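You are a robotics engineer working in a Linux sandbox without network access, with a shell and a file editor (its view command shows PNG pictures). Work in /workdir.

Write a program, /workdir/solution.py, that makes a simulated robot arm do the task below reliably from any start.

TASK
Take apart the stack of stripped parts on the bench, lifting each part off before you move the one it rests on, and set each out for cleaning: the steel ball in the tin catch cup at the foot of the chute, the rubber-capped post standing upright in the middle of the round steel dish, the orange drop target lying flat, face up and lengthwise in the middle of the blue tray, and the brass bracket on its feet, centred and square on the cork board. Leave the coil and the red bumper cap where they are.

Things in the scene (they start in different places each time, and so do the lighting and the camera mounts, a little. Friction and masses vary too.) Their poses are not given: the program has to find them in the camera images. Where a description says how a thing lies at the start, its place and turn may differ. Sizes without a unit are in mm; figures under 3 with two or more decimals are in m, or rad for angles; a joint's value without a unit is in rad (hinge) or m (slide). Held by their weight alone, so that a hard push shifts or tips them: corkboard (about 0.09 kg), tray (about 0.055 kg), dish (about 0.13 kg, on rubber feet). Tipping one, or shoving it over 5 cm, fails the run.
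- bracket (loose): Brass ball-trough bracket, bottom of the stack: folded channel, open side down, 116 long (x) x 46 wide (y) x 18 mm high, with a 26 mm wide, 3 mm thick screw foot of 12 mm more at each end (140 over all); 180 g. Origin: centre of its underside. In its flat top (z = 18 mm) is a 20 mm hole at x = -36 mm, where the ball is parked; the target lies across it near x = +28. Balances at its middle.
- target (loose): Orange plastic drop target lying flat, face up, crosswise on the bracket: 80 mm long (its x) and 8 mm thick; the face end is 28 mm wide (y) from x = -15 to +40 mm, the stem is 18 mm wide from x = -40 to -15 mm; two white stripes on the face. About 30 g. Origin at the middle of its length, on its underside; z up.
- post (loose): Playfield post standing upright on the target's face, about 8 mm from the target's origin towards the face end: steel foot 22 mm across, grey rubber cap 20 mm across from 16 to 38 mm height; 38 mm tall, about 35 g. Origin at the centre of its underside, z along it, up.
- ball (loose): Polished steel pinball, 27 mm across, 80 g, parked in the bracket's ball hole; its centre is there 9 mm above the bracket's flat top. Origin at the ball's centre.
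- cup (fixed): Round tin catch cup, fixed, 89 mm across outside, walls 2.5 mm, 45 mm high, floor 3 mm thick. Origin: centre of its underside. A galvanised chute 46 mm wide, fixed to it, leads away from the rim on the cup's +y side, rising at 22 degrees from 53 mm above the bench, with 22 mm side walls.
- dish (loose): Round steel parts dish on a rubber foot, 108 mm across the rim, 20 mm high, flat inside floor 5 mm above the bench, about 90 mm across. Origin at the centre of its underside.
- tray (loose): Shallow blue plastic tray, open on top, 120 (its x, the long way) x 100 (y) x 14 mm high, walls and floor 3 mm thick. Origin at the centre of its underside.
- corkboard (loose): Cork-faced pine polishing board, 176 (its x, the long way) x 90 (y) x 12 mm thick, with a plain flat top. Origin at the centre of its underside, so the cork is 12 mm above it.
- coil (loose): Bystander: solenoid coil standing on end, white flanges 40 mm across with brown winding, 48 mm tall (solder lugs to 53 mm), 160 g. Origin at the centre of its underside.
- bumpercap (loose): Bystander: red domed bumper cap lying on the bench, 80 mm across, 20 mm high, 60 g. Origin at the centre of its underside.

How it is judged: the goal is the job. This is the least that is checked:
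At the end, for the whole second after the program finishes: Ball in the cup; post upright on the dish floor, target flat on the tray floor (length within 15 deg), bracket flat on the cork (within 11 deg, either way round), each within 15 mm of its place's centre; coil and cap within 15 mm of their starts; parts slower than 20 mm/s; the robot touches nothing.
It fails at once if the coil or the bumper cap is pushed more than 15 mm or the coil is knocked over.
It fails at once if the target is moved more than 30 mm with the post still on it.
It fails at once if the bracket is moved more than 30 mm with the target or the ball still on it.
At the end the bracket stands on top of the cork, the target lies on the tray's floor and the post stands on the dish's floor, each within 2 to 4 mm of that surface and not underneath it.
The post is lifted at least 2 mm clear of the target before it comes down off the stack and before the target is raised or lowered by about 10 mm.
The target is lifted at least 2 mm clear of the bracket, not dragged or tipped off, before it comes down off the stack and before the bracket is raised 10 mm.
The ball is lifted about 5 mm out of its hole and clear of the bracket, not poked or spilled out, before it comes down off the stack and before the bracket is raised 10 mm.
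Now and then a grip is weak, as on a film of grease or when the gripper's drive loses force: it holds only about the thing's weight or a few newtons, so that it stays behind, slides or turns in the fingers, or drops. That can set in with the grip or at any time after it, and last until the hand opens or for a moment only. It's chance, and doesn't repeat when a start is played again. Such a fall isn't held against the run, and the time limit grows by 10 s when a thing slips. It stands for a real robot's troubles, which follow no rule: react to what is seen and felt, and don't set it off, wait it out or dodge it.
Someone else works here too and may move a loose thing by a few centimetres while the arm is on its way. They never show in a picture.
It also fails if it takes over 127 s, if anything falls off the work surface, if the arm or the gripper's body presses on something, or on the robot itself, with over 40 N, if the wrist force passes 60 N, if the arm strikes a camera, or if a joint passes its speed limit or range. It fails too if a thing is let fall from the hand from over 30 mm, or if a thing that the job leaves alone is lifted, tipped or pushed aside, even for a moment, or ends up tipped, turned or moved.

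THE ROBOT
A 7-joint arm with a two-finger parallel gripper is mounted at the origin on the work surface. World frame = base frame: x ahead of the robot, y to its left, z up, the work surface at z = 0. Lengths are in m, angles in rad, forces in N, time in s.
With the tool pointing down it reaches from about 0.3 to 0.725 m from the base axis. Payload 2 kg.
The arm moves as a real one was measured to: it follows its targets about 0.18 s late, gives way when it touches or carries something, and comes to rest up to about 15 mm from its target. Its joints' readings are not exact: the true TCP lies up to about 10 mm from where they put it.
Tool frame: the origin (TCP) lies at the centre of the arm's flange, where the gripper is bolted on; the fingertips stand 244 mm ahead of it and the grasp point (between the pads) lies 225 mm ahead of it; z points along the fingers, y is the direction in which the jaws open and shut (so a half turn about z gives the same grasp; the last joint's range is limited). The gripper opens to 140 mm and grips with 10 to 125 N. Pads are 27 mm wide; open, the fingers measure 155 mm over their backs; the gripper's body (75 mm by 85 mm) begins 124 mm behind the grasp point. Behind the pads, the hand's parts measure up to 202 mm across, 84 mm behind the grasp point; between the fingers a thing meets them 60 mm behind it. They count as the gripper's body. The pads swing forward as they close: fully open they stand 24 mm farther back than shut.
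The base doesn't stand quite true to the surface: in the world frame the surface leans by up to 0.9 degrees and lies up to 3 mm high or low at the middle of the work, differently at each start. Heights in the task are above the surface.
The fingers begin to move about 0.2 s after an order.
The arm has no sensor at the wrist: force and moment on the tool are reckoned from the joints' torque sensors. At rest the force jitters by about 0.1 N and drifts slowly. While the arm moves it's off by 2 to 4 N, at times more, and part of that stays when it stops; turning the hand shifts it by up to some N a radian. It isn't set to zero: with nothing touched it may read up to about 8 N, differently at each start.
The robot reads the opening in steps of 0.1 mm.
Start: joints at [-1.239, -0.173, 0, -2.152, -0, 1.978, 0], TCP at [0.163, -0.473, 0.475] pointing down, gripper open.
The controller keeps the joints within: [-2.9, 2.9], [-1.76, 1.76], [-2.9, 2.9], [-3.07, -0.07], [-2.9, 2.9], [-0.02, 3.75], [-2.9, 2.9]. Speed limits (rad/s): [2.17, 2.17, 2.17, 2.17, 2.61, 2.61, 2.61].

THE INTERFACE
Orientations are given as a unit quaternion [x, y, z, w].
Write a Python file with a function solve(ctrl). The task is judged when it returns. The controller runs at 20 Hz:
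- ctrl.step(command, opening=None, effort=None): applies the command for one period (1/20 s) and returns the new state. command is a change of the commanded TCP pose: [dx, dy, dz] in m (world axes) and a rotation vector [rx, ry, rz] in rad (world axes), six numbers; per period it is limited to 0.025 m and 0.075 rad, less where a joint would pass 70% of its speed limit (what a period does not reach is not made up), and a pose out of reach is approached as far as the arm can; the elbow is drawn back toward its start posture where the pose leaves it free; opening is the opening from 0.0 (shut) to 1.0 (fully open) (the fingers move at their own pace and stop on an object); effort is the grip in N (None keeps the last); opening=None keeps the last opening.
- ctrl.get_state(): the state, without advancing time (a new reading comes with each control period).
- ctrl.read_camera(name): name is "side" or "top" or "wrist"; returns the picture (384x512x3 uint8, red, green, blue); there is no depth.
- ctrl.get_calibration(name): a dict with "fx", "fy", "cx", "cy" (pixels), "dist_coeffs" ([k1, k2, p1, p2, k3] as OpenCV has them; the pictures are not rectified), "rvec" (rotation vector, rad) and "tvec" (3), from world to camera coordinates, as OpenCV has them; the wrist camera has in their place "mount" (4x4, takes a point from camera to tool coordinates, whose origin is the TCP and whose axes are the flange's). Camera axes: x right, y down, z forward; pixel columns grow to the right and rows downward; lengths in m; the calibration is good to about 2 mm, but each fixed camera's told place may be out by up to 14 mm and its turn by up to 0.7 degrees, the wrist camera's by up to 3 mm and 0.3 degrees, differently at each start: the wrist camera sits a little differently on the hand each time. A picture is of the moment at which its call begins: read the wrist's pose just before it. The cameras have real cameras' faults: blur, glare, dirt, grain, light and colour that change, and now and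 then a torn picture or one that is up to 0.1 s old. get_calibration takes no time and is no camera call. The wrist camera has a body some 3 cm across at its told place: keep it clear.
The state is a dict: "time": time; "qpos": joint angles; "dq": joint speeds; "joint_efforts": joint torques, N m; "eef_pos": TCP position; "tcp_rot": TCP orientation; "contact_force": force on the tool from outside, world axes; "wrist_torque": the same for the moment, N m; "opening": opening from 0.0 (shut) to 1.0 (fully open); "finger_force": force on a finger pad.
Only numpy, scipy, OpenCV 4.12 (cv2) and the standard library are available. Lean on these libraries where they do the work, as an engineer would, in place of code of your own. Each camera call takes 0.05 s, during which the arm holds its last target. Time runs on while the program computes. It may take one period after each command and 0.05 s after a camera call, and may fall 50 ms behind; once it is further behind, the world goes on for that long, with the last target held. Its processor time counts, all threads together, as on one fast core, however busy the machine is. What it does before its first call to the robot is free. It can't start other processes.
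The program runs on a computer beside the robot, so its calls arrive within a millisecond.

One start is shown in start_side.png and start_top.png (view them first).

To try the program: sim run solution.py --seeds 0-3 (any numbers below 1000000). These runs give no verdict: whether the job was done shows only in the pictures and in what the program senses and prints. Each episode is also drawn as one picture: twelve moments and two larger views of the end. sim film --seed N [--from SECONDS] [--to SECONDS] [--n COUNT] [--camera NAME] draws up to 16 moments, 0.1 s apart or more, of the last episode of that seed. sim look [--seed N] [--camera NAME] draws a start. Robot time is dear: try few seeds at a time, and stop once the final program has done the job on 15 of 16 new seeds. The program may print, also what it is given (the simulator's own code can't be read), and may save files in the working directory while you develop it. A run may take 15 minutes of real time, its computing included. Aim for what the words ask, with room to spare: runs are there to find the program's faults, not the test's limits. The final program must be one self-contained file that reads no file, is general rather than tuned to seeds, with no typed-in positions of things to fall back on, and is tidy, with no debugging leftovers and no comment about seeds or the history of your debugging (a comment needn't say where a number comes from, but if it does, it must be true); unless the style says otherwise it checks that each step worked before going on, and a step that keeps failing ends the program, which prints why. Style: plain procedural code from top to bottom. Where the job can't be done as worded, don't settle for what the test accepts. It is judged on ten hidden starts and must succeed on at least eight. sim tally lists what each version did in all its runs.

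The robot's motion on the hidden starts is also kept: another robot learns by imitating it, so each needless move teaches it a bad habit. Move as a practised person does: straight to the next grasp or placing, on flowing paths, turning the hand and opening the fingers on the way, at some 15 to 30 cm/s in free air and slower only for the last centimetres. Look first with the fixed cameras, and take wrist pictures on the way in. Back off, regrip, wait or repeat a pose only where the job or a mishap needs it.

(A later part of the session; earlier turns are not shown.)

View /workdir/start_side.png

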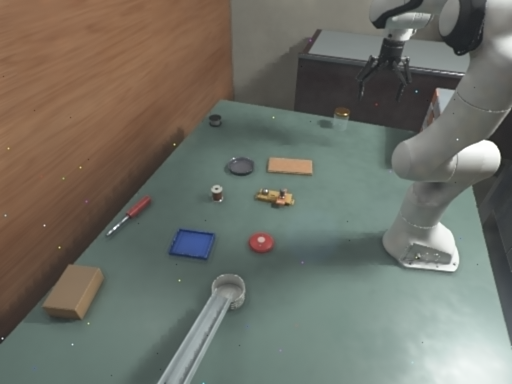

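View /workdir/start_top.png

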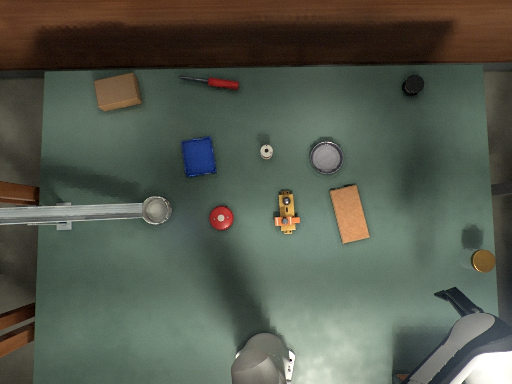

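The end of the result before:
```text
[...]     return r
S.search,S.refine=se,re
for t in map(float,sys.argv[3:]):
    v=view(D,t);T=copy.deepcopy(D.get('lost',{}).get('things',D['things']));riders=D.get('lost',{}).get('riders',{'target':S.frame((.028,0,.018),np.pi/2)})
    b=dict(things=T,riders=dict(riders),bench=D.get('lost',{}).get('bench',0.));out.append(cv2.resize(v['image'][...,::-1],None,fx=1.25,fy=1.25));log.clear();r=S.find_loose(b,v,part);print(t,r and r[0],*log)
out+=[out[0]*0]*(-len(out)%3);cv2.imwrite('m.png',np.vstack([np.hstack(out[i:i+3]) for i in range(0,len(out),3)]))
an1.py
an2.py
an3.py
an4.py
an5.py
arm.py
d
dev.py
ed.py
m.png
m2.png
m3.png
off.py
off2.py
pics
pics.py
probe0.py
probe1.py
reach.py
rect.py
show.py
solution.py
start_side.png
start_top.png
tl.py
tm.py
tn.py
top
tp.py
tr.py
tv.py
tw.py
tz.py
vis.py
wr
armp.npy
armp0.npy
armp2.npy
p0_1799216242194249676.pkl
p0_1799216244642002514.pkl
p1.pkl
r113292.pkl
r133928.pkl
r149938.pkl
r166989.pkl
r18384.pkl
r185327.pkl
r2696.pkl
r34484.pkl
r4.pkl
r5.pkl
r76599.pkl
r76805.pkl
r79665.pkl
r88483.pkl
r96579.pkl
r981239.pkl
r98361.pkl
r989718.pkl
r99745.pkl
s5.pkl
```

```bash
cd /workdir && sed -n 280,490p solution.py
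```

```bash
cd /workdir && sed -n 490,690p solution.py; cat rect.py
```

```bash
cd /workdir && python3 tn.py
```

View /workdir/m.png

```text


def find_edges(view, pixels, tangent, span, blue_inside):
    """Offset and strength of the picture's edge within span pixels across each model edge."""
    normal = tangent[:, ::-1] * (1, -1)
    steps = np.arange(-span - 1, span + 1.1, 0.5)
    profile = 0
    for shift in (-1.2, 0, 1.2):
        where = ((pixels + shift * tangent)[:, None] + steps[:, None] * normal[:, None]).astype(np.float32)
        profile = profile + cv2.remap(view["image"], where, None, cv2.INTER_LINEAR).astype(np.float32) / 3
    fall = profile[:, :-4] - profile[:, 4:]
    slope = fall @ np.float32(BLUE) if blue_inside else np.linalg.norm(fall @ CHANNELS.T, axis=2)
    steps = steps[2:-2]
    peaks = (slope[:, 1:-1] >= slope[:, :-2]) & (slope[:, 1:-1] > np.maximum(slope[:, 2:], 0))
    merit = peaks * slope[:, 1:-1] * np.exp(-0.5 * (steps[1:-1] / (0.7 * span)) ** 2)
    pick = merit.argmax(axis=1) + 1
    before, at, after = (slope[np.arange(len(pixels)), pick + i] for i in (-1, 0, 1))
    offset = steps[pick] + np.clip(0.25 * (before - after) / np.minimum(before - 2 * at + after, -1e-3), -0.5, 0.5)
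    return normal, offset, peaks.any(axis=1) * np.clip((at - 5) / 12, 0, 1)


def refine(view, shape, guess, height_doubt, spacing=4.0):
    """Fit place, height and heading to the picture's edges: (pose, share of the visible edges matched)."""
    pose = guess
    # Unknowns: x, y and z in mm, heading in mrad, and the pixels by which glare widens the outline.
    prior = np.diag(1 / np.array([20, 20, height_doubt / MM, 100, 0.5]) ** 2)
    for span in (6, 4, 2.5):
        points, directions, solid = outline(view, shape, pose, spacing)
        seen = in_sight(view, project(view, points))
        if seen.sum() < 8:
            return guess, 0.0
        points, pixels = points[seen], project(view, points[seen])
        tangent = project(view, points + MM * directions[seen]) - pixels
        tangent /= np.linalg.norm(tangent, axis=1, keepdims=True) + 1e-9
        normal, offset, strength = find_edges(view, pixels, tangent, span, shape is SHAPES["tray"])
        moves = (*np.eye(3), np.cross((0, 0, 1), points - pose[:3, 3]))
        jacobian = np.column_stack([np.sum((project(view, points + MM * move) - pixels) * normal, axis=1)
                                    for move in moves] + [solid[seen]])
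        pull = prior[:, 2] * (guess[2, 3] - pose[2, 3]) / MM
        change = np.zeros(5)
        for scale in (span, span / 2, span / 3, span / 3):
            weight = strength / (1 + ((offset - jacobian @ change) / scale) ** 2) ** 2
            change = np.linalg.solve(jacobian.T * weight @ jacobian + prior, jacobian.T * weight @ offset + pull)
        pose = frame(pose[:3, 3] + change[:3] * MM, change[3] * MM) @ frame(-pose[:3, 3]) @ pose
    return pose, float(np.mean(strength * (np.abs(offset - jacobian @ change) < 1.2)))


def share_in_sight(view, name, pose):
    points = outline(view, SHAPES[name], pose, 8.0)[0]
    return in_sight(view, project(view, points)).mean() if len(points) else 0.0


def still_picture(bot, camera):
    """Median of three pictures, which removes a torn one and some grain."""
    a, b, c = (bot["ctrl"].read_camera(camera) for _ in range(3))
    return np.maximum(np.minimum(a, b), np.minimum(np.maximum(a, b), c))


def fixed_view(bot, camera):
    calibration = bot["ctrl"].get_calibration(camera)
    to_camera = rigid(Rotation.from_rotvec(np.array(calibration["rvec"])), calibration["tvec"])
    return make_view(still_picture(bot, camera), calibration, to_camera)


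def wrist_view(bot):
    """A wrist picture in which the fingers and what they hold are masked."""
    state = bot["ctrl"].get_state()
    image = bot["ctrl"].read_camera("wrist")
    tool = tool_pose(state)
    view = make_view(image, bot["lens"], np.linalg.inv(tool @ bot["mount"]))
    solids = [apply(tool, piece) for piece in finger_solids(state["opening"] * FULL_GAP)]
    if bot["held"]:
        solids += solids_of(bot["held"], tool @ bot["grip"])
    return cover(view, solids)


def calibrate_mount(bot):
    """Correct the wrist camera's mount so that the open pads appear where they are."""
    y, z = FULL_GAP / 2 / MM, tip_reach(FULL_GAP) / MM
    edges = (box((-13.5, 13.5), (y,), (z,)), box((13.5,), (y,), (z - 25, z)), box((-13.5,), (y + 1, y + 6), (z,)))
    shape = [(edge * (1, side, 1), MARK) for edge in edges for side in (1, -1)]
    view = make_view(still_picture(bot, "wrist"), bot["lens"], np.linalg.inv(bot["mount"]))
    error, matched = refine(view, shape, np.eye(4), 3 * MM, 1.5)
    if matched > 0.4 and np.linalg.norm(error[:3, 3]) < 6 * MM:
        bot["mount"] = np.linalg.inv(error) @ bot["mount"]


def survey(bot):
    """Find the places, the bystanders and the stack in the top camera. Returns whether all were found."""
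    view, things = fixed_view(bot, "top"), bot["things"]
    things.clear()

    def free(places):
        radius = np.linalg.norm(places, axis=-1)
        apart = [np.linalg.norm(places - pose[:2, 3], axis=-1) > 0.06 for pose in things.values()]
        return np.all(apart + [radius > 0.27, radius < 0.78], axis=0)

    for name, turns in (("tray", range(0, 180, 12)), ("cork", range(0, 180, 10)), ("cap", [0]),
                        ("bracket", range(0, 180, 12)), ("cup", range(-48, 49, 8)), ("dish", [0]), ("coil", [0])):
        pose, score = search(view, name, frame((0.52, 0, 0)), (0.24, 0.48), turns, 4 * MM, free)
        if score < 0.33:
            return False
        things[name] = refine(view, SHAPES[name], pose, MM, 2.0)[0]

    # The bracket's ends look alike; the target and the ball tell them apart.
    riders = {"ball": frame((-36 * MM, 0, 27 * MM)), "target": frame((28 * MM, 0, 18 * MM), np.pi / 2)}
    either_way = [things["bracket"] @ frame((0, 0, 0), turn) for turn in (0, np.pi)]
    things["bracket"] = max(either_way, key=lambda pose: sum(
        search(view, name, pose @ seat, 6 * MM, (0, 180), 2 * MM)[1] for name, seat in riders.items()))
    bot["riders"] = {"post": frame((28 * MM, 0, 26 * MM)), **riders}
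    return True


def pose_of(bot, name):
    """Where a thing is believed to be. Parts on the stack are known relative to the bracket."""
    if name in bot["riders"]:
        return bot["things"]["bracket"] @ bot["riders"][name]
    return bot["things"][name]


def spot(view, name, guess, reach, turns, height_doubt, least_score=0.4):
    """A thing's pose near the guess, or None if the picture does not show it clearly."""
    if share_in_sight(view, name, guess) < 0.4:
        return None
    cell = MM if name in SMALL else 1.5 * MM if reach < 0.03 else 2.5 * MM
    pose, score = search(view, name, guess, reach, [0] if name in (*ROUND, "cup") else turns, cell)
    pose, matched = refine(view, SHAPES[name], pose, height_doubt)
    share = share_in_sight(view, name, pose)
    least_matched = least_score if name in (*ROUND, *SMALL, "cup") else 0.62     # shiny things lose more edges
    if share < 0.4 or matched < least_matched or score < least_score * share:
        return None
    if name in ROUND:
        pose[:3, :3] = guess[:3, :3]
    return pose


def remember(bot, name, pose):
    """Add a sighting and return the median of the latest ones, which outvotes a stale or torn picture."""
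    sightings = bot["sightings"].setdefault(name, [])
    sightings.append(pose)
    x, y = np.median([seen[:2, 3] for seen in sightings[-3:]], axis=0)
    z = np.median([seen[2, 3] for seen in sightings[-5:]])
    turn = np.median([wrap(heading(seen) - heading(pose)) for seen in sightings[-3:]])
    return frame((x, y, z), turn) @ frame(-pose[:3, 3]) @ pose


def track(bot, name):
    """Take a wrist picture and update a thing's pose from it. Returns whether it was seen."""
    view, things, riders = wrist_view(bot), bot["things"], bot["riders"]
    base = "bracket" if name in riders else name
    guess = things[base]
    reach, turns = (0.08, range(-30, 31, 10)) if bot["misses"] >= 2 else (0.055, (-7, 0, 7))
    settled = base == "bracket" and len(bot["sightings"].get(base, [])) > 1 and not bot["misses"]
    on_top = [solid for rider in riders for solid in solids_of(rider, pose_of(bot, rider))] if settled else []
    if base in SMALL:
        pose = spot(view, base, guess, 0.03 if bot["misses"] else 0.012, turns, 0.1 * MM, 0.3)
    elif base in ("cup", "dish", "cork"):   # their outlines tell their height poorly
        pose = spot(view, base, frame((*guess[:2, 3], bot["bench"]), heading(guess)), reach, turns, 0.4 * MM)
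    else:
        pose = spot(cover(view, on_top), base, guess, reach, turns, 5 * MM)
    bot["misses"] = bot["misses"] + 1 if pose is None and share_in_sight(view, base, guess) > 0.5 else 0
    if pose is None:
        return False
    things[base] = remember(bot, base, pose)
    if name in riders:
        known = len(bot["sightings"].get(name, [])) > 2
        seat, turns = (riders[name], (-6, 0, 6)) if known else (bot["seats"][name], (-9, 0, 9, 171, 180, 189))
        part = spot(view, name, pose @ seat, 18 * MM, turns, 0.1 * MM)
        if part is None:
            return False
        riders[name] = remember(bot, name, np.linalg.inv(pose) @ part)
    return True


def outside(corners, points):
    """How far each point lies outside the footprint of some corners; negative inside."""
    hull = cv2.convexHull(corners[:, :2].astype(np.float32))
    return -np.array([cv2.pointPolygonTest(hull, point, True) for point in points[:, :2].tolist()])


def support_height(bot, position):
    """Height of the surface under a position: the bench, or the highest known thing there."""
    heights = [bot["bench"]]
    for name in FLOORS:
        if name in bot["things"] or name in bot["riders"]:
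            pose = pose_of(bot, name)
            footprint = solids_of(name, pose)[-1] if name == "cup" else corners_of(name, pose)
            if outside(footprint, position[None])[0] < 0:
                heights.append(pose[2, 3] + FLOORS[name])
    return max(heights)


def shows_stripes(view, pose):
    """Whether a target shows the white stripes of its face. They are far bluer than the orange beside them."""
    blue = []
    for xs in ((32.5, -10.5), (24, -2)):
        pixels = project(view, apply(pose, box(xs, (-6, 0, 6), (8,)))).astype(np.float32)
        blue.append(cv2.remap(view["image"], pixels[None], None, cv2.INTER_LINEAR)[..., 2].astype(float))
    return np.mean(blue[0] - blue[1]) > 12


def find_loose(bot, view, part):
    """Search a whole wrist picture for a part that may lie anywhere, any way round: (name, pose) or None."""
    things = bot["things"]
    for name in [name for name in things if name not in SMALL]:     # they may have been moved since last seen
        pose = spot(view, name, things[name], 0.05, (-10, 0, 10), 2 * MM)
        things[name] = things[name] if pose is None else pose
    lookalikes = [name for name in (*things, *bot["riders"]) if name in ("coil", "cap", *SMALL)]
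    whole = view
    view = cover(view, [solid for name in lookalikes for solid in solids_of(name, pose_of(bot, name))])
    for name in {*things, *bot["riders"]} - {*lookalikes}:      # edges already accounted for are no evidence
```

```text
    for name in {*things, *bot["riders"]} - {*lookalikes}:      # edges already accounted for are no evidence
        if part in SMALL:
            for pixel in project(view, outline(view, SHAPES[name], pose_of(bot, name), 2.0)[0]):
                cv2.circle(view["hidden"], np.round(pixel).astype(int).tolist(), 3, 1, -1)
    ahead = view["to_camera"][2, :3] - 0.1 * view["to_camera"][1, :3]
    middle = view["eye"] + ahead * (bot["bench"] - view["eye"][2]) / ahead[2]
    reach = 0.65 * (view["eye"][2] - bot["bench"])
    barred = [apply(things["bracket"], (-36 * MM, 0, 0))[:2]] if part in SMALL else []     # the empty ball hole

    def allowed(places):
        radius = np.linalg.norm(places, axis=-1)
        apart = [np.linalg.norm(places - centre, axis=-1) > 0.02 for centre in barred]
        return np.all(apart + [radius > NEAREST, radius < FARTHEST], axis=0)

    found = []
    for name in ("post", "fallen post") if part == "post" else (part,):
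        seat = 13.5 * MM if name == "ball" else 0.0
        turns = [0] if name in ROUND else range(0, 360, 12)
        cell = reach / (150 if name in SMALL else 100)
        rough = search(view, name, frame(middle + (0, 0, seat)), reach, turns, cell, allowed)[0]
        ray = rough[:3, 3] - view["eye"]
        rough[:3, 3] += ray * (support_height(bot, rough[:3, 3]) + seat - rough[2, 3]) / ray[2]
        pose, score = search(whole, name, rough, 0.012, [0] if name in ROUND else (-8, 0, 8, 172, 180, 188), MM)
        pose, matched = refine(whole, SHAPES[name], pose, 0.1 * MM if name in SMALL else 4 * MM)
        if score > {"ball": 0.5, "post": 0.33}.get(name, 0.42) and matched > (0.45 if name == "fallen post" else 0.55):
            if name == "target" and not shows_stripes(whole, pose):
                raise RuntimeError("the target has landed face down, and the hand cannot turn it over")
            found.append((score + matched, name, pose))
    return max(found, key=lambda match: match[0])[1:] if found else None


# ------------------------------------------------------------------ motion

def tool_pose(state):
    return rigid(Rotation.from_quat(state["tcp_rot"]), state["eef_pos"])


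def tool_for(hand):
    """Flange pose for a hand pose."""
    return rigid(Rotation.from_euler("ZYX", (hand[3], hand[4], np.pi)), hand[:3]) @ frame((0, 0, -TIP))


def hand_now(bot):
    tool = tool_pose(bot["state"])
    yaw, tilt, _ = Rotation.from_matrix(tool[:3, :3]).as_euler("ZYX")
    return np.append(apply(tool, (0, 0, TIP)), (bot["aim"][3] + wrap(yaw - bot["aim"][3]), tilt))


def twist(start, end):
    """Shift of the fingertips and turn, in world axes, from one flange pose to another."""
    turn = Rotation.from_matrix(end[:3, :3] @ start[:3, :3].T).as_rotvec()
    return np.append(apply(end, (0, 0, TIP)) - apply(start, (0, 0, TIP)), turn)


def jacobians(joints):
    """The arm's Jacobians at the flange and at the fingertips."""
    pose, axes, origins = np.eye(4), [], []
    for (a, d, alpha), angle in zip(LINKS, joints):
        c, s = np.cos(alpha), np.sin(alpha)
        pose = pose @ np.array([[1, 0, 0, a], [0, c, -s, 0], [0, s, c, 0], [0, 0, 0, 1]]) @ frame((0, 0, d), angle)
        axes.append(pose[:3, 2])
        origins.append(pose[:3, 3])
    return [np.vstack([np.cross(axes, apply(pose, (0, 0, ahead)) - np.array(origins)).T, np.transpose(axes)])
            for ahead in (0, TIP)]


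def drive(bot, wanted_rate, pace=1.0):
    """Advance the aim at about the wanted rate for one period, and command what makes the arm follow it.

    Pace is the share of the periods that carry a command; the others go to pictures.
    """
    state = bot["ctrl"].get_state()
    elapsed = np.clip(state["time"] - bot["last_step"], PERIOD, 2 * PERIOD)
    bot["last_step"] = state["time"]
    at_flange, at_tips = jacobians(state["qpos"])
    to_joints = np.linalg.pinv(at_tips, 0.02)
    before = tool_for(bot["aim"])
    bot["expected"] += (bot["aim"] - bot["expected"]) * (1 - np.exp(-elapsed / 0.11))
    error = bot["error"] = twist(tool_pose(state), tool_for(bot["expected"]))

    wanted = to_joints @ twist(before, tool_for(bot["aim"] + wanted_rate * PERIOD))
    overload = np.abs(wanted / JOINT_STEP_LIMITS).max() / (0.88 * pace)
    change = (wanted_rate / max(1.0, overload) - bot["rate"]) * (1 - np.exp(-elapsed / 0.05))
    change = np.append(limit(change[:3], 0.8 * elapsed), limit(change[3:], 3.0 * elapsed))
    bot["rate"] += change
    bot["aim"] += bot["rate"] * elapsed
    aim = tool_for(bot["aim"])
    motion = twist(before, aim) / elapsed

    # Lead the aim by what damping and friction will hold the arm back, and integrate what error is left.
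    stiffness = at_flange.T * TOOL_STIFFNESS @ at_flange + np.diag(JOINT_STIFFNESS)
    damping = at_flange.T * TOOL_DAMPING @ at_flange + np.diag(JOINT_DAMPING)
    sliding = np.tanh(to_joints @ (motion + 2.5 * error) / 0.007)
    drag = 0.28 * damping @ to_joints @ motion + 0.9 * JOINT_FRICTION * sliding
    calm = 1 / (1 + (np.linalg.norm(motion[:3]) / 0.025) ** 2 + (np.linalg.norm(motion[3:]) / 0.4) ** 2)
    bot["trim"] = np.clip(bot["trim"] + calm * elapsed * error, -TRIM_LIMITS, TRIM_LIMITS)
    lead = at_tips @ np.linalg.solve(stiffness, drag) + 0.16 * error + bot["trim"]
    lead[:3] += 0.007 * change[:3] / elapsed
    turned = Rotation.from_rotvec(lead[3:]) * Rotation.from_matrix(aim[:3, :3])
    target, command = rigid(turned, bot["aim"][:3] + lead[:3]) @ frame((0, 0, -TIP)), bot["command"]

    # The controller drops whatever exceeds its limits, so stay inside them and send the rest next time.
    step = np.append(target[:3, 3] - command[:3, 3], twist(command, target)[3:])
    joint_steps = np.abs(np.linalg.pinv(at_flange, 0.02) @ step) / JOINT_STEP_LIMITS
    excess = max(1.0, np.linalg.norm(step[:3]) / 0.0249, np.linalg.norm(step[3:]) / 0.0749, joint_steps.max())
    step, bot["behind"] = step / excess, excess > 1.1
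    bot["command"] = rigid(Rotation.from_rotvec(step[3:]) * Rotation.from_matrix(command[:3, :3]),
                           command[:3, 3] + step[:3])
    bot["state"] = bot["ctrl"].step(step, bot["gap"] / FULL_GAP, bot["effort"])
    bot["forces"] = bot["forces"][-11:] + [bot["state"]["contact_force"][2]]


def halt(bot):
    """Stop pressing on: make the present height the aim."""
    bot["aim"][2] = bot["expected"][2] = hand_now(bot)[2]
    bot["rate"][:] = 0


def gap_now(bot):
    return bot["state"]["opening"] * FULL_GAP


def travel_height(bot, start, goal):
    """Fingertip height that clears everything near the straight way, with what hangs from the hand."""
    height, way = max(bot["left_at"], goal[2]) + 0.05, goal[:2] - start[:2]
    hang = 0.0
    if bot["held"]:
        hang = max(0.0, goal[2] - corners_of(bot["held"], tool_for(goal) @ bot["grip"])[:, 2].min())
    for name in (*bot["things"], *bot["riders"]):
        corners = corners_of(name, pose_of(bot, name))
        if name == "cup":   # the chute's top edge, point by point
            corners = np.vstack([corners, apply(pose_of(bot, name), [(0, y, 0.059 + 0.404 * y) for y in np.arange(0.06, 0.4, 0.02)])])
        along = np.clip((corners[:, :2] - start[:2]) @ way / (way @ way + 1e-9), 0, 1)
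        near = np.linalg.norm(corners[:, :2] - start[:2] - along[:, None] * way, axis=1) < (0.055 if name == "cup" else 0.13)
        if near.any():
            height = max(height, corners[near, 2].max() + hang + 0.028)
    return height


def steer(bot, goal, ceiling, may_land, slow_zone):
    """Rate that carries the hand up, across and down on to the goal in one rounded path."""
    offset = goal - bot["aim"]
    distance, angle = np.linalg.norm(offset[:2]), np.linalg.norm(offset[3:])
    astray = distance + 0.05 * angle
    funnel = min(1.0, max(0.0, astray - 2 * MM) / 0.05) ** 0.35 if may_land else 1.0
    rise = offset[2] + (ceiling - goal[2]) * funnel
    if may_land and astray < 9 * MM:    # small corrections are made without climbing again
        rise = min(rise, max(offset[2], 0.0))
    clear = np.clip((0.028 - rise) / 0.018, 0, 1)
    across = limit(6 * offset[:2], min(CRUISE, np.sqrt(0.9 * distance)) * clear)
    turning = limit(6 * offset[3:], min(TURN_RATE, np.sqrt(4 * angle)) * clear)
    if rise > 0:
        vertical = min(CLIMB, 4.5 * rise)
    else:
        vertical = -min(CLIMB, -7 * rise, CREEP + 2.5 * max(0.0, -offset[2] - slow_zone))
        if offset[2] > -0.035:  # wait for the arm to line up before the last stretch
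            vertical *= np.clip(2 - np.linalg.norm(bot["error"][:2]) / (4 * MM), 0.15, 1)
        if distance > 0.06:     # from high up, come down along the straight line
            vertical = max(vertical, 1.3 * CRUISE * rise / distance)
    return np.append(limit(np.append(across, vertical), CRUISE), turning)


def approach(bot, name, goal_of, by_touch, gap=None):
    """Fly to goal_of(), which follows the wrist camera's sightings of the named thing.

    The fingers go to gap on the way. Returns "arrived", "touched", "blocked", "slipped" or "unseen".
    """
    bot["sightings"], bot["misses"] = {}, 0
    ceiling = travel_height(bot, bot["aim"], goal_of())
    last_seen, waited = -np.inf, 0
    for tick in range(300):
        goal, hand = goal_of(), hand_now(bot)
        distance, above = np.linalg.norm(goal[:2] - hand[:2]), hand[2] - goal[2]
        low = distance < 0.012 and above < 0.025
        if gap and hand[2] > bot["left_at"] + 0.035:
            bot["gap"] = gap
        landing = low and above < (0.02 if by_touch else 0.005)
        looking = distance < 0.2 and abs(goal[3] - hand[3]) < 0.75 and not landing
        if looking and tick % 2 == 0 and not bot["behind"] and track(bot, name):
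            last_seen = bot["state"]["time"]
        known = len(bot["sightings"].get(name, [])) >= 2 and (low or bot["state"]["time"] - last_seen < 0.7)
        waited += looking and distance < 0.02 and not known
        if waited > 20:
            return "unseen"
        sink, slow_zone = (0.025, 0.033) if by_touch else (MM, 0.004)
        drive(bot, steer(bot, goal - (0, 0, sink, 0, 0), ceiling, known, slow_zone), 2 / 3 if looking else 1.0)

        if bot["held"] and gap_now(bot) < GRIPS[bot["held"]][0] - 9 * MM:
            return "slipped"
        miss = hand_now(bot) - goal
        push = np.array(bot["forces"][-2:]) - np.median(bot["forces"][:-2])
        held_up = -bot["error"][2] if hand[2] - hand_now(bot)[2] < 0.6 * MM else 0.0
        touch = push[1] > 5 or push.min() > 3.2 or push[1] > 2 and held_up > 3 * MM or held_up > 7 * MM
        if bot["rate"][2] <= 0 and (push[1] > 12 or low and touch):
            halt(bot)
            return "touched" if low and miss[2] < (0.025 if bot["held"] else 0.008 if by_touch else 0.004) else "blocked"
        if known and miss[2] < (-0.018 if by_touch else 1.5 * MM) and np.linalg.norm(miss[:2]) < 2.5 * MM:
            return "arrived"
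    return "blocked"


import pickle,cv2,numpy as np,solution as S
def view(D,t):
    n,st,im=min(D['pics'],key=lambda p:abs(p[1]['time']-t));im=cv2.imdecode(im,1) if im.ndim<3 else im;T=S.tool_pose(st)
    return S.cover(S.make_view(im,D['cal'][n],np.linalg.inv(T@D['mount'])),[S.apply(T,p) for p in S.finger_solids(st['opening']*.14)])
def rect(v,P,z,half,n=600):
    X,Y=np.meshgrid(*[np.linspace(-half,half,n+1)]*2);u=S.project(v,S.apply(P,np.c_[X.ravel(),Y.ravel(),0*X.ravel()+z])).reshape(*X.shape,2).astype(np.float32)
    o=cv2.remap(v['image'][...,::-1].copy(),u,None,cv2.INTER_CUBIC);return (255*(o/255)**.7).astype(np.uint8)
if __name__=='__main__':
    D=pickle.load(open('d/r2696.pkl','rb'));v=view(D,16.09);dz=D['things']['dish'];print(dz[:3,3],D['things']['bracket'][:3,3])
    ray=np.linalg.inv(v['to_camera'])[:3,:3]@np.linalg.inv(v['matrix'])@[266,172,1];c=v['eye']+ray*(.0155-v['eye'][2])/ray[2];print(c)
    a=rect(v,S.frame(c,-.4),0,.03)
    for k in range(0,601,50): cv2.line(a,(k,0),(k,12),(0,0,255));cv2.line(a,(0,k),(12,k),(0,0,255))
    D=pickle.load(open('d/r989718.pkl','rb'));v=view(D,12.73);out=[a]
    for z,r in ((20,54),(5,45)):
        p,m=S.refine(v,[(S.rings((r,z)),False)],S.frame((.676,-.038,.001)),1e-5);print(p[:3,3],m);b=rect(v,p,z*1e-3,.06)
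        for rr in (40,45,50,55): cv2.ellipse(b,(300,300),(rr*5,rr*5),0,-8,8,(0,0,255));cv2.ellipse(b,(300,300),(rr*5,rr*5),0,172,188,(0,0,255));cv2.ellipse(b,(300,300),(rr*5,rr*5),0,82,98,(0,0,255));cv2.ellipse(b,(300,300),(rr*5,rr*5),0,262,278,(0,0,255))
        out.append(b)
    cv2.imwrite('m.png',np.hstack(out))
```

```text
True up 0.33 m 0.59  fallen 0.55 m 0.50 turn  170 off 4
True up 0.34 m 0.62  fallen 0.54 m 0.78 turn  -10 off 4
True up 0.28 m 0.67  fallen 0.52 m 0.61 turn    0 off 4
True up 0.37 m 0.81  fallen 0.68 m 0.49 turn  170 off 6
True up 0.39 m 0.58  fallen 0.64 m 0.46 turn  170 off 6
True up 0.38 m 0.60  fallen 0.67 m 0.60 turn -180 off 6
True up 0.28 m 0.39  fallen 0.60 m 0.29 turn -180 off 6
True up 0.33 m 0.63  fallen 0.55 m 0.38 turn -180 off 7
True up 0.27 m 0.52  fallen 0.53 m 0.26 turn -180 off 5
True up 0.27 m 0.48  fallen 0.34 m 0.59 turn    0 off 1
False up 0.42 m 0.91  fallen 0.35 m 0.37 turn  110 off 7
False up 0.42 m 0.79  fallen 0.47 m 0.56 turn  -90 off 6
False up 0.49 m 0.93  fallen 0.47 m 0.48 turn  -90 off 5
False up 0.41 m 0.75  fallen 0.23 m 0.71 turn   90 off 4
False up 0.41 m 0.65  fallen 0.25 m 0.63 turn   80 off 21
False up 0.53 m 0.71  fallen 0.56 m 0.46 turn   90 off 4
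False up 0.42 m 0.70  fallen 0.33 m 0.67 turn  -10 off 11
False up 0.43 m 0.66  fallen 0.25 m 0.47 turn  160 off 11
False up 0.38 m 0.67  fallen 0.26 m 0.64 turn -140 off 16
False up 0.37 m 0.56  fallen 0.50 m 0.32 turn   80 off 5
False up 0.39 m 0.67  fallen 0.47 m 0.51 turn -100 off 4
False up 0.38 m 0.67  fallen 0.56 m 0.46 turn  -90 off 5
False up 0.44 m 0.86  fallen 0.53 m 0.49 turn   90 off 7
```

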